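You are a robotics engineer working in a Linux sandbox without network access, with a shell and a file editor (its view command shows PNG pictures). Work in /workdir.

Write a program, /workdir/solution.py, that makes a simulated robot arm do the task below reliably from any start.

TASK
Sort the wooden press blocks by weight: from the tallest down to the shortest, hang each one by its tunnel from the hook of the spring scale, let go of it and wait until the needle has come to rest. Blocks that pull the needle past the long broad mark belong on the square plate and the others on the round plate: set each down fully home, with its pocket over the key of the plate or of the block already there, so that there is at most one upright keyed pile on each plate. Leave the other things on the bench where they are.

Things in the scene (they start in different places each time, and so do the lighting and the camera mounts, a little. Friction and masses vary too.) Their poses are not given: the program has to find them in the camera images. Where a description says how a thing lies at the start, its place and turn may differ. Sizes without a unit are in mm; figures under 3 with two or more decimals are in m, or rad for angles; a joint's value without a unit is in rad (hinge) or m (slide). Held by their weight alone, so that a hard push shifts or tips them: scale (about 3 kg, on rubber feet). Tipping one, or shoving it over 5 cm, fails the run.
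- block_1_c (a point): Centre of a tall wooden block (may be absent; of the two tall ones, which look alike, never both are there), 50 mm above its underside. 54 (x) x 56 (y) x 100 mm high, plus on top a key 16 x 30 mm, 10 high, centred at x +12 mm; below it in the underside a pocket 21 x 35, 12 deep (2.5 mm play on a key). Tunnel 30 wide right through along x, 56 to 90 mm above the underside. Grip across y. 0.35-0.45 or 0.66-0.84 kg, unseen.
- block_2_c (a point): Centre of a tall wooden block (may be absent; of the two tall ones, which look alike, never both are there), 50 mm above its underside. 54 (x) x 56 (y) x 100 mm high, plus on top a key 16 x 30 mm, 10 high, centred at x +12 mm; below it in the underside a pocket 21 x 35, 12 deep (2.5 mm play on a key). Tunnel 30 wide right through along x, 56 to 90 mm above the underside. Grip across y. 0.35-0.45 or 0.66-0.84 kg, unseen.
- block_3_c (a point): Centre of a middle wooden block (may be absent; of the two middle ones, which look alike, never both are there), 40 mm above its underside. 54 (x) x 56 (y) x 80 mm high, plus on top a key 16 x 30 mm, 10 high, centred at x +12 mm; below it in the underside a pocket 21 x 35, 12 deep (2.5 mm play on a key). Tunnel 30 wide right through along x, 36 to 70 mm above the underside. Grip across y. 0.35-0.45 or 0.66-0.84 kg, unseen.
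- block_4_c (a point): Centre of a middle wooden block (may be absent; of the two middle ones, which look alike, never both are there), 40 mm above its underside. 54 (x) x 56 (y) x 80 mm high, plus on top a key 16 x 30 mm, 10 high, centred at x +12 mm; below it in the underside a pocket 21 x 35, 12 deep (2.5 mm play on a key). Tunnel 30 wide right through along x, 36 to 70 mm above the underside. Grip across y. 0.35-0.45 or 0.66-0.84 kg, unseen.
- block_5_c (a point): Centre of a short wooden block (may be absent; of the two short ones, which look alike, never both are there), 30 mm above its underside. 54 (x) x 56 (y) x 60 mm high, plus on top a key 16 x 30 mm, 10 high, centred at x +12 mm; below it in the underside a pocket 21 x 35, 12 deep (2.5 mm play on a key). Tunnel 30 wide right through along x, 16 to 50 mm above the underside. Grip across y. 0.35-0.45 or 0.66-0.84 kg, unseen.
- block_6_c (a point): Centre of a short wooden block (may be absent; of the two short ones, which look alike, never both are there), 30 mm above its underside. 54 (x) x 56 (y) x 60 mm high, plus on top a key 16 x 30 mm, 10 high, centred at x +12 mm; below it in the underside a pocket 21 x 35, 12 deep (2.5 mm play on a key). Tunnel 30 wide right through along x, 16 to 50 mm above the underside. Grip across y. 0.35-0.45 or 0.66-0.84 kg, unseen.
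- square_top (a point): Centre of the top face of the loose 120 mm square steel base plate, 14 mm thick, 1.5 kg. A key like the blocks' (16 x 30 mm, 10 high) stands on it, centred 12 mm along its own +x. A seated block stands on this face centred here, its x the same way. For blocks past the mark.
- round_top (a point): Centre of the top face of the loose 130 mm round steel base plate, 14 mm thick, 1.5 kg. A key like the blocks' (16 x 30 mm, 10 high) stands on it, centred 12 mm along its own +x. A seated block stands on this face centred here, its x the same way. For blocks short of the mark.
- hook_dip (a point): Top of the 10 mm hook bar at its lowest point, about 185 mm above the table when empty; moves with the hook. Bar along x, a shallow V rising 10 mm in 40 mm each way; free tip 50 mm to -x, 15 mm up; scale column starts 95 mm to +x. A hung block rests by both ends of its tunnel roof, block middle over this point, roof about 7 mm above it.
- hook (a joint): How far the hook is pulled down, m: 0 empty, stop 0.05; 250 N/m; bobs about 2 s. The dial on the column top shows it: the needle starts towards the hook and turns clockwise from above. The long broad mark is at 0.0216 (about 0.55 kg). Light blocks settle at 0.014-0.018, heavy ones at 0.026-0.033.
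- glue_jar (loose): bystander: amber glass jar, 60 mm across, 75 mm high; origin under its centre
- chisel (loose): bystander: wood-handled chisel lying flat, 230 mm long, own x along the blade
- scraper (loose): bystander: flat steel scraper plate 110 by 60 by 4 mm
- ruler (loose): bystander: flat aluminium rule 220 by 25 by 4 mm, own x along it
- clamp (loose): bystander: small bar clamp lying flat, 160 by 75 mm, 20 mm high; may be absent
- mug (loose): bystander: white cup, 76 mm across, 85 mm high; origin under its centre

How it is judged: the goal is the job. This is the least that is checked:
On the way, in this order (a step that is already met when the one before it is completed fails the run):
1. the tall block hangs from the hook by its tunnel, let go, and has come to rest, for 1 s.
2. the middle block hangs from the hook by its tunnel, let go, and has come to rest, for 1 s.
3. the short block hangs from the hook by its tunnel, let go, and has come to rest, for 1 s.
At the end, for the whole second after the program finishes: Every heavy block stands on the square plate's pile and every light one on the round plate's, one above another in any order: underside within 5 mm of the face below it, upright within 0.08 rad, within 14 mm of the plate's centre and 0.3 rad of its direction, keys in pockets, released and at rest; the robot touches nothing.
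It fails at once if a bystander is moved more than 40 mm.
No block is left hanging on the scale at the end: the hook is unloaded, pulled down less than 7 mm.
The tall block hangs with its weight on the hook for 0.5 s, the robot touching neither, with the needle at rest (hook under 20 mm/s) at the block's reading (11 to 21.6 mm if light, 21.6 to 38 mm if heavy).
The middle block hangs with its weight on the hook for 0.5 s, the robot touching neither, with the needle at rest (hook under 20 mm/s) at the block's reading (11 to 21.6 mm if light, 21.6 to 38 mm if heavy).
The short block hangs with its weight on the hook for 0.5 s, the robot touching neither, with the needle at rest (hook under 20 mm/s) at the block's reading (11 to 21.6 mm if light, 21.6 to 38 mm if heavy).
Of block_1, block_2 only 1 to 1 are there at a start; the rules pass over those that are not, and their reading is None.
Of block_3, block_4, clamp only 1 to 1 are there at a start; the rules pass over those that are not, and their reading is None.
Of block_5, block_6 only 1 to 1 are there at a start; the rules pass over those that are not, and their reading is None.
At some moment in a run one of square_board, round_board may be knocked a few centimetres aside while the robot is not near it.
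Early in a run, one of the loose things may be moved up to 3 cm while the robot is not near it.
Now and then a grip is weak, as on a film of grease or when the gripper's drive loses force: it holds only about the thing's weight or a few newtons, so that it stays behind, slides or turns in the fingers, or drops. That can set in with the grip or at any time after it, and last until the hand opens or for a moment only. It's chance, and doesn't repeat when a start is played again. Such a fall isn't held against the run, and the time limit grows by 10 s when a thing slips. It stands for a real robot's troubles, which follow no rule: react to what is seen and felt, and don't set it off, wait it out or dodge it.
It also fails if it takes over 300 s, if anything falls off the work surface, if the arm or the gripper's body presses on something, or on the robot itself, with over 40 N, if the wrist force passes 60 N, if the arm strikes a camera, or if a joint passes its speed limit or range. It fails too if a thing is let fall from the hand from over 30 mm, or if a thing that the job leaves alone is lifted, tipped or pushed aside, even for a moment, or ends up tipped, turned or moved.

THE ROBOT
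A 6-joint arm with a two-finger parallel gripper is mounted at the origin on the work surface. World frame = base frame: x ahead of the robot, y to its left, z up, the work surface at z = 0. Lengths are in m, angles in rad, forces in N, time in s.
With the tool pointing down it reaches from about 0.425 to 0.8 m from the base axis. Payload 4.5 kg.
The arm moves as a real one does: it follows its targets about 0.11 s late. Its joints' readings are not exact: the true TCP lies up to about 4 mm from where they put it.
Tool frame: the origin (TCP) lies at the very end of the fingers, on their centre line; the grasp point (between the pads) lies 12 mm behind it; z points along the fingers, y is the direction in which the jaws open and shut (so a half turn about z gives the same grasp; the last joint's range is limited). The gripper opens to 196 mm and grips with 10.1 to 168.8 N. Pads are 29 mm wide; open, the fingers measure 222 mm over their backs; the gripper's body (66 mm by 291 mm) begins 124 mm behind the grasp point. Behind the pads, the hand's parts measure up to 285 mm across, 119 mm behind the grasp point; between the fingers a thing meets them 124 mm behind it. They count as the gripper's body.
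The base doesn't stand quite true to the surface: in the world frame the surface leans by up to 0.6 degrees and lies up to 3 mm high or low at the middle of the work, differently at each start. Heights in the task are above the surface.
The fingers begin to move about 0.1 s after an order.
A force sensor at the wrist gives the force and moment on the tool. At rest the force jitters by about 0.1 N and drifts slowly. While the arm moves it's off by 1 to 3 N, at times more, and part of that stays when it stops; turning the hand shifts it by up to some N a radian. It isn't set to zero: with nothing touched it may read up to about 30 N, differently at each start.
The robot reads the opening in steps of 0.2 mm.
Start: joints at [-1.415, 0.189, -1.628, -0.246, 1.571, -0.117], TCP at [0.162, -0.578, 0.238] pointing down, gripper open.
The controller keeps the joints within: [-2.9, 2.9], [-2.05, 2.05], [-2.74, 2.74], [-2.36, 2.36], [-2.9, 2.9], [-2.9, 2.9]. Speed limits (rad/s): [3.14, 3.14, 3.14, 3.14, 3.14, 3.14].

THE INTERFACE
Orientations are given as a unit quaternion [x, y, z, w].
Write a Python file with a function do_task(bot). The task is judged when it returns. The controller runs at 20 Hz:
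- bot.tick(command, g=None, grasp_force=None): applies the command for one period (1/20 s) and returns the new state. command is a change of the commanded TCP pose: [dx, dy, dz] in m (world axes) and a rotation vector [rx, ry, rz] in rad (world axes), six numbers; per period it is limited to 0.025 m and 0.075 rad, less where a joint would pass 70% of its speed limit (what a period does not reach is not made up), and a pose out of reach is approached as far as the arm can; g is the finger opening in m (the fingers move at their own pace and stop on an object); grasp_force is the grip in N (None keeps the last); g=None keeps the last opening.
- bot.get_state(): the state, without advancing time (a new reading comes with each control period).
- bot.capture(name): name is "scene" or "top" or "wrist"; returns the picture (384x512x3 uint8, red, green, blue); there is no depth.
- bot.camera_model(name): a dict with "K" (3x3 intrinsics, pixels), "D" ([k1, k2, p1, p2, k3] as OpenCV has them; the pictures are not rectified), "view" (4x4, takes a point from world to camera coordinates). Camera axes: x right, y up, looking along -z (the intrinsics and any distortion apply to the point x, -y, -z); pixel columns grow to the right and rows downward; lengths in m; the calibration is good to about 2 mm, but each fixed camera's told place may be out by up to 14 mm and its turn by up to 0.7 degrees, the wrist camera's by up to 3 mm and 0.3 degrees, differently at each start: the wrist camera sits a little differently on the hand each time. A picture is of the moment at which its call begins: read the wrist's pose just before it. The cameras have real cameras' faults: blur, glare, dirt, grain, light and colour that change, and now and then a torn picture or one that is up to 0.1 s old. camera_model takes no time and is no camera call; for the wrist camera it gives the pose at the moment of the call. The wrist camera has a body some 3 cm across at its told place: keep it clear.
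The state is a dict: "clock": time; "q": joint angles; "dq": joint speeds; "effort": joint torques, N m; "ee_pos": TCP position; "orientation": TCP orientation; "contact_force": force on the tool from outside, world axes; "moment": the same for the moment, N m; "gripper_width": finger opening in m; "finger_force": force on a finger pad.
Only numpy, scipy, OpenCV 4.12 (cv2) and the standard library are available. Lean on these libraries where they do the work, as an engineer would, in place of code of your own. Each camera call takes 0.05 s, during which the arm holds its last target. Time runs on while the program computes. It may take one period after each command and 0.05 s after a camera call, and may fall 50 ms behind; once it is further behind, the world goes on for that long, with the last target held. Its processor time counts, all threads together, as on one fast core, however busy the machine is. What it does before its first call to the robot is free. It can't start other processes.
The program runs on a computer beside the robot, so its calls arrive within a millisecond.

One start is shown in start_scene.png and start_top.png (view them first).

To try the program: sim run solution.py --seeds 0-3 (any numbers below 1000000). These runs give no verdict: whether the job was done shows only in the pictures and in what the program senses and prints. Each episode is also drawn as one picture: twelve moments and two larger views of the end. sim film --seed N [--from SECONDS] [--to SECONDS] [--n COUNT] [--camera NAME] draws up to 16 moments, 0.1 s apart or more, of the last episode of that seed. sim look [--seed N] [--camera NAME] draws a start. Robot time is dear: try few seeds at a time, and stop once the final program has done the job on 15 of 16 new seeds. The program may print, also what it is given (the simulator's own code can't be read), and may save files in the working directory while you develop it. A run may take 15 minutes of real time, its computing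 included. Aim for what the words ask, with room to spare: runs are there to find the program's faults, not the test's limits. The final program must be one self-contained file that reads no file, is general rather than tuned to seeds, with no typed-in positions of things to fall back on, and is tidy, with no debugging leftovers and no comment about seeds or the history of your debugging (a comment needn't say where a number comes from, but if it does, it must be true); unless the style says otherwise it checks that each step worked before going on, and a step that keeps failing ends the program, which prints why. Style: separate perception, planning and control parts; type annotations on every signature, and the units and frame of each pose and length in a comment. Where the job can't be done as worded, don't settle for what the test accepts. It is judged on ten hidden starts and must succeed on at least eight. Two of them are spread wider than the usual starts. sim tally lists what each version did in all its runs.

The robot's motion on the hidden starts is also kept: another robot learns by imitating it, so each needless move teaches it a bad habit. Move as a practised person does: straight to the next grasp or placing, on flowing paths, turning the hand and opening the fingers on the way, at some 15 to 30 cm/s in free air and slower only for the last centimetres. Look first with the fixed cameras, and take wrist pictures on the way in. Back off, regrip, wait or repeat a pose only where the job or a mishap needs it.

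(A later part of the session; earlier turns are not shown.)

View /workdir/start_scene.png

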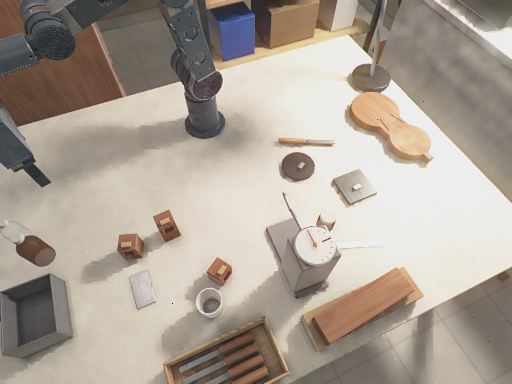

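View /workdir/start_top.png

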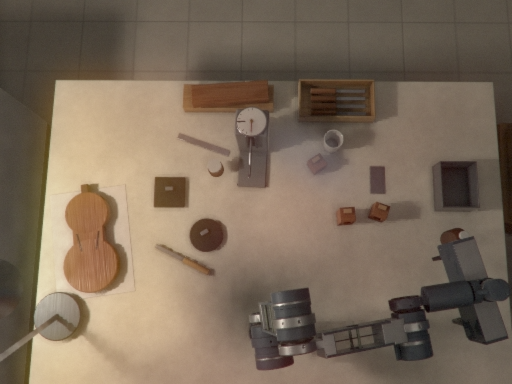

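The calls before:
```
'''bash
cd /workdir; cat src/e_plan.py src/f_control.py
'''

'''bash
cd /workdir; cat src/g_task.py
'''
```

```text
# ======================================================================================================================
# Planning
# ======================================================================================================================

FAST, NEAR, SLOW = 0.25, 0.15, 0.08  # m/s: in free air, beside things, and for the last centimetres
CRUISE_HEIGHT = 0.115  # m above the bench: what travels across it stays higher, and so clear of all bystanders
PARKING_TURNS = np.array([0, 0.6, -0.6, 1.3, -1.3, 2.2, -2.2, np.pi])  # rad from the handiest heading
MOST_TILT = 0.92  # rad of the fingers from straight down
LEAST_GAP, GOOD_GAP = 0.003, 0.012  # m between the hand or its load and anything else

# The arm's build in m, fitted to its joint and TCP readings.
SHOULDER_HEIGHT, UPPER_ARM, FOREARM, WRIST_LINK, SIDE_OFFSET, TOOL_LENGTH = 0.2644, 0.3739, 0.3106, 0.2245, 0.0701, 0.3176
WRIST_EYE = np.array([0.08, -0.025, -0.246])  # m, tool frame: about where the wrist camera sits


class Waypoint(NamedTuple):
    """A pose to pass through."""
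    pose: Pose  # world frame: of the block in a Route, otherwise of the TCP
    speed: float  # m/s on the way to it


Route = list[Waypoint]  # a block's way in from free air to where it rests
Target = Callable[[Pose], Route]  # the route to a place, given the TCP's pose in the block's frame


class Grip(NamedTuple):
    """A way of holding a block."""
    hand: Pose  # the TCP in the block's frame
    width: float  # m between the closed pads
    opening: float  # m between the open pads


def joint_room(hands: Array) -> Array:
    """How far (rad) the arm stays from its limits at each TCP pose (n x 4 x 4, world frame); negative if out of reach.

    The elbow must stay bent, lest it flip, and the wrist link must keep off the base and the bench.
    """
    fingers = hands[:, :3, 2]
    wrist = hands[:, :3, 3] - TOOL_LENGTH * fingers
    out = np.sqrt(np.maximum((wrist[:, :2] ** 2).sum(1) - SIDE_OFFSET ** 2, 1e-6))
    base = np.arctan2(wrist[:, 1], wrist[:, 0]) - np.arctan2(SIDE_OFFSET, out)
    ahead = np.c_[np.cos(base), np.sin(base), np.zeros(len(base))]
    slope = np.arctan2(-fingers[:, 2], (fingers * ahead).sum(1))  # of the wrist link, from the vertical
    link = ahead * np.sin(slope)[:, None] + Z * np.cos(slope)[:, None]
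    out, up = out - WRIST_LINK * np.sin(slope), wrist[:, 2] - WRIST_LINK * np.cos(slope) - SHOULDER_HEIGHT
    elbow = np.arccos(np.clip((out ** 2 + up ** 2 - UPPER_ARM ** 2 - FOREARM ** 2) / (2 * UPPER_ARM * FOREARM), -1, 1))
    shoulder = np.arctan2(out, up) - np.arctan2(FOREARM * np.sin(elbow), UPPER_ARM + FOREARM * np.cos(elbow))
    twist = np.arccos(np.clip((hands[:, :3, 0] * link).sum(1), -1, 1))
    return np.min([elbow - 0.27, 2.74 - elbow, 2.2 - np.abs(slope - shoulder - elbow), 2.9 - twist,
                   (out - 0.015) / WRIST_LINK, (up + 0.115) / WRIST_LINK], 0)


def gaps(moving: Boxes, fixed: Boxes) -> Array:
    """For each moving box its gap (m, at most 0.05) to the fixed ones (same frame), by the separating axis test."""
    offsets = moving.poses[:, None, :3, 3] - fixed.poses[:, :3, 3]
    outside = np.abs(np.einsum("mfk,fkj->mfj", offsets, fixed.poses[:, :3, :3])) - fixed.halves
    near = np.linalg.norm(np.maximum(outside, 0), axis=2) < np.linalg.norm(moving.halves, axis=1)[:, None] + 0.05
    m, f = np.nonzero(near)
    first, second = moving.poses[m, :3, :3], fixed.poses[f, :3, :3]
    crossed = np.cross(first.swapaxes(1, 2)[:, :, None], second.swapaxes(1, 2)[:, None]).reshape(-1, 9, 3)
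    axes = np.concatenate([first.swapaxes(1, 2), second.swapaxes(1, 2), unit(crossed + 1e-9)], 1)
    apart = (np.abs(axes @ offsets[m, f, :, None]) - np.abs(axes @ first) @ moving.halves[m, :, None]
             - np.abs(axes @ second) @ fixed.halves[f, :, None])
    result = np.full(len(moving.poses), 0.05)
    np.minimum.at(result, m, apart.max((1, 2), initial=-1.0))
    return result


def hand_envelope(opening: float) -> Boxes:
    """The fingers at an opening (m), and the body, wrist and camera with a little room to spare (tool frame)."""
    return joined([hand_boxes(opening), boxes(((-0.038, -0.151, -0.24), (0.038, 0.151, 0.005 - FINGER_LENGTH)),
                                              ((-0.05, -0.05, -0.37), (0.05, 0.05, -0.23)),
                                              (WRIST_EYE - 0.025, WRIST_EYE + 0.025))])


def sampled(path: Sequence[Pose]) -> Array:
    """Poses (n x 4 x 4, the path's frame) about every 20 mm along a path of straight pieces."""
    poses = [path[0][None]]
    for start, end in itertools.pairwise(path):
        step = difference(end, start)
        count = int((np.linalg.norm(step[:3]) + 0.15 * np.linalg.norm(step[3:])) / 0.02) + 1
        shares = np.arange(1, count + 1)[:, None] / count
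        poses.append(np.tile(start, (count, 1, 1)))
        poses[-1][:, :3, 3] += shares * step[:3]
        poses[-1][:, :3, :3] = Rotation.from_rotvec(shares * step[3:]).as_matrix() @ start[:3, :3]
    return np.concatenate(poses)


def clearances(hands: Array, parts: Boxes, obstacles: Boxes) -> Array:
    """The gap (m) between parts (tool frame) and obstacles at each TCP pose (world frame); -1 if out of reach."""
    room = joint_room(hands)
    if room.min() < 0:
        return np.full(len(hands), -1.0)
    moving = Boxes((hands[:, None] @ parts.poses).reshape(-1, 4, 4), np.tile(parts.halves, (len(hands), 1)))
    near_limit = np.where(room < 0.08, room / 0.08 * LEAST_GAP, np.inf)  # counts like a gap too small to plan for
    return np.minimum(gaps(moving, obstacles).reshape(len(hands), -1).min(1), near_limit)


def bench_route(block: Pose) -> Route:
    """Straight down to a block's pose (world frame) on the bench."""
    return [Waypoint(nudged(block, CRUISE_HEIGHT * Z), FAST), Waypoint(nudged(block, 0.025 * Z), NEAR),
            Waypoint(block, SLOW)]


def hook_route(scale: Pose, shape: Shape, pull: float, others: Boxes) -> Route:
    """Thread a block over the hook of a scale and lower it until the hook is down by a pull (m).

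    Once the tip is inside, the roof stays close to the bar: if it touches, the spring gives way, whereas the tunnel's
    floor would lift the scale. The run-up is cut short if other things stand in it. All in the world frame.
    """
    dip = squared(scale @ make_pose(HOOK_HEIGHT * Z)) @ make_pose((ROOF_DEPTH - shape.height) * Z)
    load = boxes(((-BLOCK_HALF[0], -0.058, 0), (BLOCK_HALF[0], 0.058, shape.height)))
    start = next((x for x in (-0.12, -0.104) if gaps(load.placed(dip @ make_pose((x, 0, 0.025))), others)[0] > 0.01),
                 -0.089)
    steps = [(start, 0.026, FAST), (max(start + 0.001, -0.095), 0.025, SLOW), (-0.068, 0.023, SLOW),
             (-0.035, 0.017, SLOW), (0.0, 0.012, SLOW), (0.0, ROOF_OVER_DIP - pull, 0.06)]
    return [Waypoint(dip @ make_pose((middle, 0, roof)), speed) for middle, roof, speed in steps]


def pile_route(top: Thing, shape: Shape, hand: Pose) -> Route:
    """Down onto the top thing of a pile (world frame), from so far behind that the camera sees its key past the block.

    The hand is the TCP's pose in the block's frame.
    """
    seat = squared(top.pose @ make_pose(top.shape.height * Z))
    ahead, eye = unit(hand[:3, 0] * (1, 1, 0)), transform(hand, WRIST_EYE)
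    shadow = max(eye @ ahead + (BLOCK_HALF[0] - eye @ ahead) * (eye[2] + 0.04) / (eye[2] - z) for z in (0, shape.height))
    back = float(np.clip(shadow + 0.02, 0.03, 0.09))
    steps = [(-1.3 * back, max(0.07, CRUISE_HEIGHT - seat[2, 3]), FAST), (-back, 0.04, 0.11), (0.0, 0.021, SLOW),
             (0.0, 0.0, SLOW)]
    return [Waypoint(seat @ make_pose(along * ahead + up * Z), speed) for along, up, speed in steps]


def grasp_points(shape: Shape, down: Array) -> list[tuple[float, Array, Array, float]]:
    """Awkwardness, grasp point (m), jaw direction and width (m) of the ways to pinch a block, in its own frame.

    Down is the direction of gravity in that frame.
    """
    top = shape.height * Z
    beside_tunnel = (-0.01 if down[1] > 0.5 else 0.01) * Y
    if down[2] < -0.9:
        levels, offsets = [(0.0, top - 0.022 * Z), (0.3, top - 0.008 * Z)], (0.0, -0.011, 0.011)
    else:
        levels, offsets = [(0.0, top / 2), (0.2, top - 0.025 * Z), (0.2, 0.028 * Z)], (0.0,)
    pinches = [(1.0, (top + KEY_HEIGHT * Z) / 2, Z, shape.height + KEY_HEIGHT)]
    for cost, point in levels:
        pinches += [(cost + 20 * abs(x), point + x * X, Y, 2 * BLOCK_HALF[1]) for x in offsets]
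        pinches.append((cost + 0.5, point + beside_tunnel, X, 2 * BLOCK_HALF[0]))
    return [pinch for pinch in pinches if abs(pinch[2] @ down) < 0.4]


def possible_grips(shape: Shape, block: Pose) -> list[tuple[float, Grip]]:
    """Grips on a block at a pose (world frame), each with its awkwardness, the most natural first."""
    down, outwards = -block[2, :3], unit(block[:3, 3] * (1, 1, 0)) @ block[:3, :3]
    grips = []
    for cost, point, jaw, width in grasp_points(shape, down):
        for fingers in Rotation.from_rotvec(np.outer(full_turn(36), jaw)).apply(np.roll(jaw, 1)):
            tilt = np.arccos(np.clip(fingers @ down, -1, 1))
            for side in (-jaw, jaw) if tilt < MOST_TILT else ():
                hand = make_pose(point + GRASP_SETBACK * fingers)
                hand[:3, :3] = np.c_[np.cross(side, fingers), side, fingers]
                backwards = float(hand[:3, 0] @ outwards < 0)
                grips += [(cost + tilt + backwards + tightness, Grip(hand, width, width + room))
                          for tightness, room in ((0.0, 0.028), (0.12, 0.014))]
    return sorted(grips, key=lambda item: item[0])


def grip_clearance(grip: Grip, route: Route, obstacles: Boxes) -> float:
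    """Least gap (m) between the open hand and obstacles (world frame) along a block's route; -1 if out of reach."""
    hands = sampled([point.pose @ grip.hand for point in route])
    if hands[-1, 2, 2] > -np.cos(MOST_TILT):
        return -1.0
    return float(clearances(hands, hand_envelope(grip.opening), obstacles).min())


def clear_grips(shape: Shape, source: Route, obstacles: Boxes) -> Iterator[tuple[float, Grip, float]]:
    """Awkwardness, grip and least gap (m) of each way to take a block out along a route (world frame), best first."""
    for cost, grip in possible_grips(shape, source[-1].pose):
        gap = grip_clearance(grip, source, obstacles)
        if gap >= LEAST_GAP:
            yield cost, grip, gap


def choose_grip(grips: Iterable[tuple[float, Grip, float]], target: Target, obstacles: Boxes) -> Grip | None:
    """The best of some clear grips that also serves at a target among obstacles (world frame), if any does."""
    best, best_cost = None, np.inf
    for cost, grip, gap in grips:
        if cost >= best_cost:
            break
        gap = min(gap, grip_clearance(grip, target(grip.hand), obstacles))
        cost += 60 * max(0.0, GOOD_GAP - gap)
        if gap >= LEAST_GAP and cost < best_cost:
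            best, best_cost = grip, cost
    return best


def parking_poses(shape: Shape, block: Pose, spots: Array, obstacles: Boxes) -> Iterator[Pose]:
    """Poses on the roomy spots (m) nearest to a block in which to set it down for a new grip (all world frame).

    Upright ones come first; a fallen block may also be laid on its side, as a first step.
    """
    spots = spots[np.linalg.norm(spots, axis=1) > 0.44]
    headings = 0.5 * np.arctan2(spots[:, 1], spots[:, 0])
    room = joined([hand_envelope(0.09), boxes(((-0.05, -0.05, -0.1), (0.05, 0.05, 0.02)))])
    hands = (make_pose(spots[k], headings[k] * Z) @ make_pose(0.025 * Z, np.pi * X)
             for k in np.argsort(np.linalg.norm(spots - block[:3, 3], axis=1)))
    roomy = (hand for hand in hands if clearances(hand[None], room, obstacles)[0] > 0.015)
    places = [resting_poses(shape, hand[:3, 3] - 0.025 * Z, np.arctan2(hand[1, 0], hand[0, 0]) + PARKING_TURNS)
              for hand in distinct(itertools.islice(roomy, 80), 0.08)[:3]]
    for ways in places:
        yield from ways[0]
    for ways in places if block[2, 2] < 0.9 else ():
        yield from sorted(itertools.chain(*ways[1:5]), key=lambda pose: -pose[:2, 2] @ unit(pose[:2, 3]))


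def hand_down(point: Array) -> Pose:
    """The TCP pose (world frame) at a point (m) with the fingers down and the camera outwards."""
    return make_pose(point, np.arctan2(point[1], point[0]) * Z) @ make_pose(turn=np.pi * X)


def plan_transit(start: Pose, end: Pose, parts: Boxes, obstacles: Boxes) -> list[Pose]:
    """Via poses for the shortest clear way of parts (tool frame) between two TCP poses (world frame)."""
    ends = np.array([start, end])
    end_gaps = clearances(ends, parts, obstacles) - 0.002
    ways: list[list[Pose]] = [[]]
    for shares in ((0.5,), (0.2,), (0.8,), (0.0,), (1.0,), (0.15, 0.85), (0.0, 1.0)):
        vias = [between(start, end, share) for share in shares]
        ways += [[nudged(via, rise * Z - inward * unit(via[:3, 3] * (1, 1, 0))) for via in vias]
                 for rise in (0.0, 0.04, 0.08, 0.13, 0.18) for inward in (0.0, 0.04, 0.08, 0.14, -0.07)]
    ways.sort(key=lambda way: sum(itertools.starmap(distance, itertools.pairwise([start, *way, end]))))
    halfway = unit((start + end)[:3, 3] * (1, 1, 0))  # the long way round, for a wrist that cannot turn the short way
    ways += [[hand_down(radius * halfway + height * Z)] for height in (0.2, 0.27, 0.33) for radius in (0.5, 0.4)]
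    best, least_lack = [], np.inf
    for vias in ways:
        hands = sampled([start, *vias, end])
        from_ends = np.linalg.norm(hands[:, None, :3, 3] - ends[:, :3, 3], axis=2)
        wanted = np.clip((end_gaps + 0.2 * from_ends).min(1), -0.01, 0.028)
        lack = (wanted - clearances(hands, parts, obstacles)).max()
        if lack <= 0:
            return vias
        if lack < least_lack:
            best, least_lack = vias, lack
    if least_lack > 0.02:
        raise Failure("there is no clear way for the hand")
    return best


# ======================================================================================================================
# Control: the arm
# ======================================================================================================================

PERIOD = 0.05  # s
TURN_RATES = np.array([0.7, 0.7, 1.1])  # rad/s of the hand about the world axes
GRIP_FORCE = 40.0  # N
TOUCH_FORCE = 4.5  # N
SMOOTHING = np.hanning(15)[1:-1] / np.hanning(15).sum()  # weights of the lead's last places, half a period apart


class Mishap(Exception):
    """A step went wrong in a way that another try may put right; the message says how."""


class Lost(Mishap):
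    """The block is not where it should be."""


class Sliding(Mishap):
    """The block is moving in the fingers, or they are losing their force."""


class Bumped(Mishap):
    """The wrist felt a force that the motion should not have met."""

    def __init__(self, force: Array) -> None:
        super().__init__("the hand bumped into something")
        self.force = force  # N, world axes


class Arm:
    """Flowing motion: a lead pose runs along straight lines, and the arm is sent to its running mean."""

    def __init__(self, bot: Any) -> None:
        self.bot = bot
        self.state = bot.get_state()
        self.commanded = hand_pose(self.state)  # world frame
        self.trail: deque[Pose] = deque([self.commanded] * len(SMOOTHING), len(SMOOTHING))  # world frame
        self.sent: deque[Pose] = deque([self.commanded] * 3, 3)  # world frame, one target per period
        self.sag = np.zeros(6)  # shift (m) and turn (rad), world axes, by which the arm stays off its target
        self.velocity = np.zeros(3)  # m/s, world frame
        self.forces: deque[Array] = deque([np.array(self.state["contact_force"])], 12)  # N, world axes
        self.opening = float(self.state["gripper_width"])  # m, as ordered
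        self.held_width: float | None = None  # m between the pads while they hold a block
        self.firm = True  # whether the present grip has kept its force so far

    @property
    def lead(self) -> Pose:
        """Where the motion ordered so far ends (world frame)."""
        return self.trail[-1]

    @property
    def pose(self) -> Pose:
        """The TCP's measured pose (world frame)."""
        return hand_pose(self.state)

    def force(self, count: int) -> Array:
        """The mean of the last count readings of the wrist force (N, world axes, not zeroed)."""
        return np.mean(list(self.forces)[-count:], 0)

    def tick(self) -> None:
        """Send the arm to the mean of the lead's trail for one period."""
        trail = np.array(self.trail)
        target = make_pose(SMOOTHING @ trail[:, :3, 3],
                           Rotation.from_matrix(trail[:, :3, :3]).mean(SMOOTHING).as_rotvec())
        step = difference(nudged(target, -self.sag[:3], -self.sag[3:]), self.commanded)
        step /= max(1.0, np.linalg.norm(step[:3]) / 0.024, np.linalg.norm(step[3:]) / 0.07)
        self.commanded = nudged(self.commanded, step[:3], step[3:])
        before, self.state = self.state, self.bot.tick(step, self.opening, GRIP_FORCE)
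        elapsed = self.state["clock"] - before["clock"]
        self.velocity = (np.array(self.state["ee_pos"]) - before["ee_pos"]) / elapsed
        self.forces.append(np.array(self.state["contact_force"]))
        self.sent.extend([self.sent[-1]] * (round(elapsed / PERIOD) - 1) + [self.commanded])
        if self.held_width is not None:
            self.feel_grip(before["finger_force"])

    def feel_grip(self, force_before: float) -> None:
        """Raise if the fingers have closed on nothing, or if their force has given way since last period's (N)."""
        if self.state["gripper_width"] < self.held_width - 0.008:
            self.held_width = None
            self.halt()
            raise Lost("the block slipped out of the fingers")
        if self.firm and max(force_before, self.state["finger_force"]) < 0.7 * GRIP_FORCE:
            self.firm = False
            raise Sliding("the grip gave way")

    def learn_sag(self) -> None:
        """Update the sag from how far the arm is from its target of two periods ago."""
        rate = np.abs(difference(self.sent[-1], self.sent[0])) / (2 * PERIOD)
        gain = 0.15 if rate[:3].max() < 0.1 and rate[3:].max() < 0.2 else 0.03
        self.sag += gain * (difference(self.pose, self.sent[0]) - self.sag)

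    def advance(self, goal: Waypoint) -> bool:
        """Run the lead on for half a period towards a waypoint; whether it is there."""
        step = difference(goal.pose, self.lead)
        needed = max(np.linalg.norm(step[:3]) / goal.speed, np.linalg.norm(step[3:] / TURN_RATES))
        count = max(1, round(needed / (PERIOD / 2)))
        self.trail.append(nudged(self.lead, step[:3] / count, step[3:] / count))
        return count == 1

    def follow(self, path: Callable[[], list[Waypoint]], look: Callable[[], None] | None = None, every: float = 0.2,
               limit: float = 20.0) -> None:
        """Run the lead along a path of the TCP, which look may correct every so often (s); the arm flows on after.

        Stops and raises Bumped if the wrist force changes by more than the limit (N).
        """
        waypoints, index, free = path(), 0, self.force(4)
        due, looked = self.state["clock"] + 0.5 * every, False
        while index < len(waypoints):
            looking = look is not None and self.state["clock"] + PERIOD >= due - 1e-6
            for _ in range(2 + (looking or looked)):  # the periods on both sides of a picture make up for its pause
                index += self.advance(waypoints[min(index, len(waypoints) - 1)])
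            self.tick()
            if np.linalg.norm(self.force(2) - free) > limit:
                self.halt()
                raise Bumped(self.force(2) - free)
            self.learn_sag()
            looked = looking
            if looking:
                look()
                waypoints, due = path(), self.state["clock"] + every

    def move(self, pose: Pose, speed: float) -> None:
        """Run the lead straight to a TCP pose (world frame) at a speed (m/s)."""
        self.follow(lambda: [Waypoint(pose, speed)])

    def coast(self) -> None:
        """Let one period pass with the lead at rest."""
        self.trail.extend([self.lead] * 2)
        self.tick()

    def settle(self, speed: float = 0.006) -> None:
        """Wait until the arm has caught up with the lead and slowed to a speed (m/s)."""
        for _ in range(20):
            if distance(self.trail[2], self.lead) < 1e-4 and np.linalg.norm(self.velocity) < speed:
                return
            self.coast()

    def halt(self) -> None:
        """Drop the motion under way and hold the arm where it is."""
        self.trail.extend([self.pose] * len(SMOOTHING))

    def touch(self, goal: Waypoint) -> bool:
        """Lower the TCP towards a waypoint (world frame) until something bears the load; whether something did."""
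        free = self.force(10)[2]
        for _ in range(int(distance(self.lead, goal.pose) / goal.speed / PERIOD) + 8):
            self.advance(goal)
            self.advance(goal)
            self.tick()
            if self.force(1)[2] - free > TOUCH_FORCE:
                self.halt()
                return True
        return False

    def grip(self, width: float) -> None:
        """Close the fingers, as the arm arrives, on a block of a width (m); raises Lost if they meet none."""
        self.settle(0.05)
        self.opening = width - 0.016
        widths = deque([np.inf], 3)
        for _ in range(30):
            self.coast()
            widths.append(self.state["gripper_width"])
            if np.ptp(widths) < 0.0005 and widths[-1] < width + 0.004:
                break
        if abs(widths[-1] - width) > 0.004:
            raise Lost("the fingers did not close on the block")
        self.held_width, self.firm = width, True

    def release(self, opening: float) -> None:
        """Open the fingers to an opening (m)."""
        self.held_width, self.opening = None, opening
        for _ in range(30):
            self.coast()
            if self.state["gripper_width"] > opening - 0.006:
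                return
        raise Failure("the fingers do not open")
```

```text
# ======================================================================================================================
# Control: the job
# ======================================================================================================================

TRIES = 5  # for each step with each block
LIGHT_PULL, HEAVY_PULL = 0.016, 0.029  # m of hook travel under a typical light and heavy block
SWING_TIME = 3.0  # s after which either the needle or the block will do, if the other cannot be made out
REST_TIME = 1.25  # s for which needle and block must be seen still
SEAT_SEARCH = [(0, 0), (0, 0), (0.003, 0), (-0.003, 0), (0, 0.003), (0, -0.003)]  # m, x and y in the pile's frame


class Job:
    """Weighs and piles the blocks one after another."""

    def __init__(self, bot: Any) -> None:
        self.eyes = Eyes(bot)
        self.bench = Bench(self.eyes)
        self.eyes.calibrate_wrist()
        self.arm = Arm(bot)
        self.block = self.bench.blocks["tall"]  # the one being worked on
        self.untouched = True  # whether it still stands as it was found
        self.hanging = False  # whether it hangs on the hook, let go
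        self.pull: float | None = None  # m of hook travel under it, once read
        self.grip = Grip(np.eye(4), 0.0, self.arm.opening)  # the latest grip planned on it
        self.direct = True  # whether that grip is meant for hook or pile, and not just to move the block aside
        self.held: Thing | None = None  # the block in the tool frame, while it is in the fingers
        self.first_held: Pose | None = None  # its pose in the tool frame when first seen there
        self.taken_from = self.block.pose  # where it rested before the latest grip, world frame
        self.spots: Array | None = None  # m, world frame: bare bench, if it was sought for the latest grip
        self.slides = 0  # how often it has been seen or felt to slide in that grip
        self.empty_force = np.zeros(3)  # N, world axes: the wrist's reading just before the latest grip

    # ---------------------------------------------------------------------------------------------------- looking

    def in_world(self, view: View, hand: Pose) -> View:
        """A wrist view taken from the tool frame to the world frame, given the TCP's pose (world frame) read with it."""
        return view._replace(camera=nudged(hand @ view.camera, -EXPOSURE_LAG * self.arm.velocity))

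    def look(self, *things: Thing) -> list[Match | None]:
        """Take a wrist picture; update the held block and some things (world frame) from it."""
        view, hand = self.eyes.wrist()
        screens = hand_boxes(self.arm.state["gripper_width"] + 0.006)
        if self.held:
            self.watch_grip(view, hand, screens)
            screens = joined([screens, self.held.solids()])
        view = self.in_world(view, hand)
        matches = []
        for thing in things:
            in_front = joined([screens.placed(hand), self.bench.solids(thing)])
            matches.append(thing.track(view, self.arm.velocity, self.bench.search_reach(thing), in_front))
            self.bench.restack(thing)
            if matches[-1] and thing is self.block and self.untouched and len(thing.sightings) in (2, 3):
                self.bench.judge_height(thing, view, in_front)
        return matches

    def watch_grip(self, view: View, hand: Pose, fingers: Boxes) -> None:
        """Follow the held block in a view past the fingers (tool frame), taken at a TCP pose (world frame)."""
        match = self.held.track(view, np.zeros(3), 0.02, fingers)
        self.block.pose = hand @ self.held.pose
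        if self.first_held is None and match:
            self.first_held = match.pose
        elif match and match.score > CLEARLY_SEEN:
            slide = difference(match.pose @ self.grip.hand, self.first_held @ self.grip.hand)
            if np.linalg.norm(slide[:3]) > 0.007 or np.linalg.norm(slide[3:]) > 0.2:
                self.held.reset(match.pose, GRIPPED)
                self.first_held = None
                raise Sliding("the block slid in the fingers")

    def look_ahead(self, thing: Thing) -> None:
        """Look at the thing that the hand is making for, and at its least seen neighbour."""
        near = [other for other in self.bench.exposed()
                if other not in (thing, self.block) and distance(other.pose, thing.pose) < 0.25]
        near.sort(key=lambda other: (other.confirmed, len(other.sightings), distance(other.pose, thing.pose)))
        self.look(thing, *near[:0 if thing is self.bench.scale else 1])

    def hand_solids(self) -> Boxes:
        """The room that the hand takes now (world frame)."""
        return hand_boxes(self.arm.state["gripper_width"]).placed(self.arm.pose)

    def all_views(self) -> list[View]:
        """A view (world frame) from each camera, with the arm at rest."""
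        self.arm.settle()
        return [self.eyes.fixed("scene"), self.eyes.fixed("top"), self.in_world(*self.eyes.wrist())]

    def look_around(self, thing: Thing) -> None:
        """Search widely, with all cameras, for a thing that is not where it was."""
        for view in self.all_views():
            self.bench.recheck(thing, view, 0.14, self.hand_solids())

    def confirm(self, thing: Thing) -> bool:
        """If the pictures on the way in have not settled a thing's pose, stop and look again; whether it is settled."""
        for _ in range(4):
            if not thing.confirmed:
                self.arm.settle()
                self.look(thing)
        return thing.confirmed

    # ----------------------------------------------------------------------------------------------------- moving

    def grip_now(self) -> Grip:
        """The grip as seen if the block is held, otherwise as planned."""
        return self.grip._replace(hand=np.linalg.inv(self.held.pose)) if self.held else self.grip

    def hand_path(self, route: Route) -> list[Waypoint]:
        """The TCP's waypoints (world frame) along a route of the block."""
        return [point._replace(pose=point.pose @ self.grip_now().hand) for point in route]

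    def fits(self, route: Route) -> bool:
        """Whether the hand, with the present grip, stays clear of everything along a route of the block."""
        return grip_clearance(self.grip_now(), route, self.bench.solids(self.block)) > 0.0005

    def to_hook(self, pull: float = HEAVY_PULL) -> Route:
        """The block's route onto the hook, pulled down by pull (m)."""
        return hook_route(self.bench.scale.pose, self.block.shape, pull, self.bench.solids(self.block, self.bench.scale))

    def pile(self) -> list[Thing]:
        """The pile on which the weighed block belongs, from its plate up."""
        return self.bench.piles["square" if self.pull > MARK_PULL else "round"]

    def to_pile(self, hand: Pose) -> Route:
        """The route onto the weighed block's pile, given the TCP's pose in the block's frame."""
        return pile_route(self.pile()[-1], self.block.shape, hand)

    def to_block(self) -> Route:
        """The route to where the block rests now."""
        if self.hanging:
            return self.to_hook()[:-1] + [Waypoint(self.block.pose, SLOW)]
        return bench_route(squared(self.block.pose))

    def travel(self, gate: Callable[[], Waypoint], thing: Thing | None) -> None:
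        """Move through free air to a TCP waypoint (world frame), looking at a thing as it comes near."""
        parts = joined([hand_envelope(self.grip.opening)] + ([self.held.solids()] if self.held else []))
        obstacles = self.bench.solids(self.block if self.held else None)
        vias = plan_transit(self.arm.lead, gate().pose, parts, obstacles)
        tight = clearances(np.array([self.arm.lead, gate().pose]), parts, obstacles) < GOOD_GAP

        def look_out() -> None:
            if thing and distance(self.arm.pose, gate().pose) < 0.3:
                self.look_ahead(thing)
            elif self.held:
                self.look()

        if tight[0]:
            self.arm.settle(NEAR)
        self.arm.follow(lambda: [Waypoint(via, FAST) for via in vias] + [gate()], look_out, 0.3)
        if tight[1]:
            self.arm.settle(NEAR)

    # ----------------------------------------------------------------------------------- gripping and letting go

    def serves(self, grip: Grip) -> bool:
        """Whether a grip is of a kind for the next step: camera on the key's side, and across y at the hook."""
        at_hook = self.hanging or self.pull is None
        return bool(grip.hand[0, 0] > (0.5 if at_hook else -0.5))

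    def take(self, target: Target) -> None:
        """Get the block into the hand with a grip that serves at a target, regripping on the bench if need be."""
        for _ in range(TRIES):
            if self.held is None:
                self.pick_up(target)
            if self.held and self.direct and self.fits(target(self.grip.hand)):
                return
            if self.held:
                self.park()
        raise Failure("no grip on the block leaves the hand room where it has to go")

    def parking_routes(self) -> Iterator[Route]:
        """Routes to places near the block where it could be set down, the best first."""
        if self.spots is None:
            self.spots = self.bench.bare_spots()
        obstacles = self.bench.solids(self.block)
        return map(bench_route, parking_poses(self.block.shape, self.block.pose, self.spots, obstacles))

    def plan_grip(self, target: Target) -> Grip:
        """A grip that serves at a target or, failing that, one with which to stand the block in the open."""
        source, obstacles, self.spots = self.to_block(), self.bench.solids(self.block), None
        grips = (option for option in clear_grips(self.block.shape, source, obstacles) if self.serves(option[1]))
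        grip = choose_grip(grips, target, obstacles) if self.block.pose[2, 2] > 0.9 else None
        self.direct = grip is not None
        if grip is None:
            grips = [option for option in clear_grips(self.block.shape, source, obstacles)
                     if not self.hanging or self.serves(option[1])]
            choices = (choose_grip(grips, lambda _: route, obstacles) for route in self.parking_routes())
            grip = next(filter(None, choices), None)
        if grip is None:
            raise Failure("the hand has no room to grip the block")
        return grip

    def pick_up(self, target: Target) -> None:
        """Grip the block and lift it into free air, unless a closer look calls for a new plan."""
        if self.block.freedom is LOOSE:
            self.block.tell_sides(self.in_world(*self.eyes.wrist()),
                                  joined([self.hand_solids(), self.bench.solids(self.block)]))
        self.grip = self.plan_grip(target)
        self.arm.opening = self.grip.opening
        if self.hanging:
            self.reach_round_hanging()
        elif not self.reach_round_standing():
            return
        self.empty_force = self.arm.force(12)
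        self.arm.grip(self.grip.width)
        self.held, self.first_held = Thing(self.block.shape, np.linalg.inv(self.grip.hand), GRIPPED), None
        self.taken_from, self.slides = self.block.pose, 0
        path = self.hand_path(self.to_block())
        self.untouched = self.hanging = False
        self.look()
        back = [Waypoint(point.pose, 1.25 * after.speed) for point, after in itertools.pairwise(path)][::-1]
        self.arm.follow(lambda: back, self.look, 0.25)

    def reach_round_standing(self) -> bool:
        """Bring the open fingers round the block on the bench; False if a closer look calls for a new plan."""
        def path() -> list[Waypoint]:
            return self.hand_path(self.to_block())

        self.travel(lambda: path()[0], self.block)
        scale, first = self.bench.scale, self.untouched and self.block is self.bench.blocks["tall"]
        if first and not scale.sightings:
            self.bench.recheck(scale, self.eyes.fixed("scene"), 0.05, self.hand_solids())
        if self.untouched and self.bench.rename_blocks():
            self.block = next(iter(self.bench.waiting().values()))
            return False
        if self.block.sightings and self.fits(self.to_block()):
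            self.arm.follow(lambda: [Waypoint(nudged(path()[-1].pose, 0.065 * Z), NEAR)],
                            lambda: self.look_ahead(self.block), 0.15)
        if not self.confirm(self.block):
            raise Lost("the block is not where it was seen")
        if not self.fits(self.to_block()):
            return False
        if first:  # the block tells how high the bench lies
            scale.reset(nudged(scale.pose, (self.block.pose - scale.pose)[2, 3] * Z), STEADY)
        self.arm.follow(lambda: path()[1:], limit=12.0)
        return True

    def reach_round_hanging(self) -> None:
        """Bring the open fingers round the hanging block, unless they are there already."""
        path = self.hand_path(self.to_block())
        if distance(self.arm.lead, path[-1].pose) > 0.04:
            if not self.in_line_with_hook():
                self.travel(lambda: path[0], self.block)
            self.arm.follow(lambda: self.hand_path(self.to_block())[-2:-1], lambda: self.look(self.block), limit=12.0)
        self.arm.follow(lambda: self.hand_path(self.to_block())[-1:], limit=12.0)

    def in_line_with_hook(self) -> bool:
        """Whether the TCP is on the straight way onto the hook."""
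        x, y, z = transform(np.linalg.inv(self.bench.scale.pose), self.arm.pose[:3, 3])
        return bool(-0.13 < x < 0.04 and abs(y) < 0.012 and 0.1 < z < 0.215)

    def along_hook(self, pose: Pose) -> float:
        """How far (m) past the hook's dip the top of the block is, at a pose (world frame)."""
        return float(transform(np.linalg.inv(self.bench.scale.pose) @ pose, self.block.shape.height * Z)[0])

    def let_go(self, freedom: Array = LOOSE) -> None:
        """Release the block where it is; the freedom says how it may move from there."""
        self.block.reset(self.arm.pose @ self.held.pose, freedom)
        self.held = None
        self.arm.release(self.grip.opening)

    def rise(self) -> None:
        """Lift the open hand clear of the block that it has let go, looking at the block on the way."""
        height = max(0.07, CRUISE_HEIGHT - self.block.pose[2, 3])
        above = [Waypoint(nudged(self.arm.lead, height * Z), NEAR)]
        self.arm.follow(lambda: above, lambda: self.look(self.block), 0.25)

    def park(self) -> None:
        """Set the held block down on a bare spot of the bench."""
        route = next(filter(self.fits, self.parking_routes()), None)
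        if route is None:
            raise Failure("there is no room to set the block down for a new grip")
        self.travel(lambda: self.hand_path(route)[0], None)
        self.set_down(route[-1].pose, 0.007)

    def set_down(self, pose: Pose, doubt: float) -> None:
        """Lower the held block until it is borne, at most doubt (m) below a pose (world frame), and leave it there."""
        hand = nudged(self.arm.lead, (pose - self.arm.lead @ self.held.pose)[:3, 3])
        if self.arm.lead[2, 3] > hand[2, 3] + 0.014:
            self.arm.follow(lambda: [Waypoint(nudged(hand, 0.014 * Z), NEAR)])
        self.arm.touch(Waypoint(nudged(hand, -doubt * Z), 0.025))
        self.let_go()
        self.rise()

    # --------------------------------------------------------------------------------------------------- weighing

    def hang(self) -> None:
        """Carry the held block to the scale and thread it over the hook."""
        def path() -> list[Waypoint]:
            return self.hand_path(self.to_hook())

        scale = self.bench.scale
        self.travel(lambda: path()[0], scale)
        self.arm.follow(lambda: path()[1:2], lambda: self.look(scale), 0.15)
        if not self.confirm(scale):
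            self.look_around(scale)
            raise Mishap("the scale is not where it was seen")
        self.arm.follow(lambda: path()[2:-1], lambda: self.look(scale), 0.25, limit=8.0)
        self.lower_onto_hook()

    def lower_onto_hook(self) -> None:
        """Lower the threaded block until the spring bears about the weight felt at the wrist, and let go.

        The dial, now close to the camera, shows best where the middle of the hook is.
        """
        weight = (self.empty_force - self.arm.force(12))[2]
        pull = self.pull or float(np.clip(weight / SPRING_RATE, LIGHT_PULL, HEAVY_PULL))
        scale, centre = self.bench.scale, make_pose(DIAL_CENTRE[0] * X)
        dial = Thing(DIAL_FROM_NEAR, squared(scale.pose) @ centre, ROUND)

        def centre_on_dial() -> None:
            view, hand = self.eyes.wrist()
            if dial.track(self.in_world(view, hand), self.arm.velocity, 0.012, boxes()):
                error = dial.pose - squared(scale.pose) @ centre
                scale.reset(nudged(squared(scale.pose), error[:3, 3] * (1, 1, 0)), STEADY)

        self.arm.follow(lambda: self.hand_path(self.to_hook(pull))[-1:], centre_on_dial, 0.15)
        self.arm.follow(lambda: self.hand_path(self.to_hook(pull))[-1:])
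        self.arm.settle(0.03)
        self.grip = self.grip._replace(opening=0.09)
        self.let_go(HANGING)
        self.hanging = True

    def read_scale(self) -> float:
        """Wait until the needle and the hanging block have come to rest; the hook travel (m) that the needle shows."""
        bench, start = self.bench, self.arm.state["clock"]
        bench.align_cameras(self.eyes.fixed("scene"))
        unchecked = [thing for thing in bench.exposed() if thing not in (bench.scale, self.block)]
        unloaded = self.to_hook(0.0)[-1].pose
        samples = np.empty((0, 4))  # time (s), hook travel (m), x and y of the block's underside (m, world frame)
        while (waited := self.arm.state["clock"] - start) < 10:
            scene = self.eyes.fixed("scene")
            pull = read_needle(scene, bench.scale.pose)
            if unchecked:
                thing = unchecked.pop()
                bench.recheck(thing, scene, bench.search_reach(thing), self.hand_solids())
            match, = self.look(self.block)
            self.arm.coast()
            sag = (unloaded - self.block.pose)[2, 3]
            if match and (pull is None or abs(pull - sag) > 0.01) and waited > SWING_TIME:
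                pull = sag  # the needle is hidden; the block's height shows the same travel
            if pull is not None and (match or waited > SWING_TIME):
                samples = np.vstack([samples, [waited, pull, *(match or self.block).pose[:2, 3]]])
            recent = samples[samples[:, 0] > waited - REST_TIME, 1:]
            if waited >= REST_TIME and at_rest(recent, max(0.0006, 0.0002 * waited)):
                pull = float(np.median(recent[:, 0]))
                if pull < 0.009:
                    break
                if self.block.sightings:
                    bench.scale.reset(nudged(bench.scale.pose, 0.7 * np.clip(pull - sag, -0.007, 0.007) * Z), STEADY)
                else:
                    self.block.pose = nudged(self.block.pose, (sag - pull) * Z)
                return pull
        raise Lost("the block was not seen hanging at rest")

    # ----------------------------------------------------------------------------------------------------- piling

    def seat(self) -> None:
        """Carry the held block to its pile and lower it until it is felt to be fully home over the key."""
        def path() -> list[Waypoint]:
            return self.hand_path(self.to_pile(self.grip.hand))

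        top = self.pile()[-1]
        for pile in self.bench.piles.values():
            pile[-1].reset(pile[-1].pose, STANDING if len(pile) == 1 else FLAT)
        self.travel(lambda: path()[0], top)
        for offset in SEAT_SEARCH:
            if not self.fits(self.to_pile(self.grip.hand)):
                raise Mishap("the grip leaves the hand no room at the pile")
            self.arm.follow(lambda: path()[1:2], lambda: self.look(top), 0.15)
            if not self.confirm(top):
                self.look_around(top)
                raise Mishap("the pile is not where it was seen")
            over, home = (nudged(point.pose, top.pose[:3, :2] @ offset) for point in path()[2:])
            self.arm.move(over, SLOW)
            borne = self.arm.touch(Waypoint(nudged(home, -0.009 * Z), 0.022))
            if borne and (self.arm.pose - home)[2, 3] < 0.6 * KEY_HEIGHT:
                self.let_go()
                felt = self.block.pose
                self.rise()
                if not ((self.block.sightings or self.confirm(self.block)) and self.is_seated()):
                    raise Lost("the block did not stay seated")
                self.block.reset(felt)
                return
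            self.arm.move(over, SLOW)
            top.reset(top.pose)
        self.arm.follow(lambda: path()[1::-1])
        self.park()
        raise Mishap("the pocket did not go over the key")

    def is_seated(self) -> bool:
        """Whether the weighed block was last seen standing fully home on its pile."""
        top = self.pile()[-1]
        error = difference(self.block.pose, top.pose @ make_pose(top.shape.height * Z))
        return self.held is None and bool((np.abs(error) < (0.008, 0.008, 0.008, 0.07, 0.07, 0.2)).all())

    # --------------------------------------------------------------------------------------------------- mishaps

    def save_sliding_block(self) -> None:
        """Give a sliding block to what is next to it to bear, to be gripped anew.

        In free air a block that has slid once is carried on as it now sits, and one that keeps sliding is set down.
        """
        self.slides += 1
        pose = self.arm.pose @ self.held.pose
        ground = self.bench.ground(pose[:3, 3] + 0.02 * Z, self.block)
        if self.in_line_with_hook() and self.along_hook(pose) > HOOK_TIP - 0.025:
            self.arm.halt()
            self.arm.follow(lambda: self.hand_path(self.to_hook())[-2:-1])
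            self.lower_onto_hook()
        elif np.linalg.norm((pose - self.taken_from)[:2, 3]) < 0.012:
            self.arm.halt()
            self.set_down(self.taken_from, 0.0)
        elif self.pull and distance(pose, home := self.to_pile(self.grip.hand)[-1].pose) < KEY_HEIGHT:
            self.set_down(home, 0.002)
        elif pose[2, 3] - ground[2] > 0.06 and self.slides > 2:
            self.park()

    def back_off(self, force: Array) -> None:
        """Give way to an unexpected force (N, world axes), and forget what was seen of the surroundings."""
        scale = self.bench.scale
        if self.held and self.in_line_with_hook():
            scale.pose = nudged(scale.pose, 0.004 * unit(force) * Z)
            self.arm.follow(lambda: self.hand_path(self.to_hook())[1::-1], limit=40.0)
        else:
            away = [Waypoint(nudged(self.arm.lead, 0.01 * unit(force) + rise * Z), SLOW)
                    for rise in (0.0, 0.06 if force[2] > -3 else 0.0)]
            self.arm.follow(lambda: away, limit=40.0)
        for thing in self.bench.exposed():
            thing.reset(thing.pose, thing.freedom)

    def find_block(self) -> None:
        """Open the hand and find a block that has got away: on the hook, straight below, or anywhere near."""
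        block, bench = self.block, self.bench
        self.held, self.untouched = None, False
        self.arm.release(self.grip.opening)
        if find_dial(self.eyes.fixed("scene"), bench.scale.pose).score < SEEN:
            self.look_around(bench.scale)
        pull = float(np.median([read_needle(self.eyes.fixed("scene"), bench.scale.pose) or 0.0 for _ in range(5)]))
        self.hanging = pull > 0.007
        if self.hanging:
            in_dip = self.to_hook(pull)[-1].pose
            along = np.clip(self.along_hook(block.pose), -0.035, 0.01)
            roof = (block.shape.height - ROOF_DEPTH) * Z
            slope = np.clip(-along / BLOCK_HALF[0], -1, 1) * HOOK_SLOPE
            block.reset(in_dip @ make_pose(roof + along * X, slope * Y) @ make_pose(-roof), HANGING)
            self.confirm(block)
            return
        below = bench.ground(block.pose[:3, 3] + 0.02 * Z, block)
        block.reset(nudged(squared(block.pose), below - block.pose[:3, 3]), LOOSE)
        if self.confirm(block) and block.sightings[0].match.score > CLEARLY_SEEN:
            return
        ahead = unit(below * (1, 1, 0))
        for back, side in ((0.06, 0.0), (0.1, 0.1), (0.1, -0.1)):
            place = max(0.42, np.linalg.norm(below) - back) * ahead + side * np.cross(Z, ahead) + 0.29 * Z
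            self.arm.move(nudged(self.arm.lead, max(0.0, 0.15 - self.arm.lead[2, 3]) * Z), NEAR)
            self.travel(lambda: Waypoint(hand_down(place), FAST), None)
            match = bench.find_fallen(block, self.all_views(), self.hand_solids())
            if match:
                block.reset(match.pose, LOOSE)
                return
        raise Failure("a block got away and is not to be seen")

    # ------------------------------------------------------------------------------------------------- the whole

    def weigh_and_pile(self) -> None:
        """Do whatever is still to be done with the block."""
        if self.pull is None:
            if self.hanging and abs(self.along_hook(self.block.pose)) < 0.008:
                self.reach_round_hanging()
            else:
                self.take(lambda _: self.to_hook())
                self.hang()
            self.pull = self.read_scale()
        if not self.is_seated():
            self.take(self.to_pile)
            self.seat()

    def sort_block(self) -> None:
        """Weigh and pile the tallest waiting block, putting mishaps right as they come."""
        name, self.block = next(iter(self.bench.waiting().items()))
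        self.untouched, self.pull, mishap = True, None, None
        counts: Counter[str] = Counter()
        while max(counts.values(), default=0) < TRIES:
            try:
                if isinstance(mishap, Lost):
                    self.find_block()
                elif isinstance(mishap, Sliding):
                    self.save_sliding_block()
                elif isinstance(mishap, Bumped):
                    self.back_off(mishap.force)
                self.weigh_and_pile()
            except Mishap as caught:
                mishap = caught
                counts[str(mishap)] += 1
                print(f"{self.arm.state['clock']:.1f} s, {name} block: {mishap}.")
            else:
                self.pile().append(self.block)
                plate = "square" if self.pull > MARK_PULL else "round"
                print(f"The {name} block pulls the hook down {1000 * self.pull:.1f} mm; seated on the {plate} plate.")
                return
        raise Failure(f"{TRIES} times with the {name} block, {mishap}")

    def run(self) -> None:
        """Sort all the blocks."""
        while self.bench.waiting():
            self.sort_block()
        self.arm.settle()


def do_task(bot: Any) -> None:
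    """Sort the blocks; if a step keeps failing, stop and print why."""
    try:
        Job(bot).run()
    except Failure as failure:
        print(f"Stopped: {failure}.")
```

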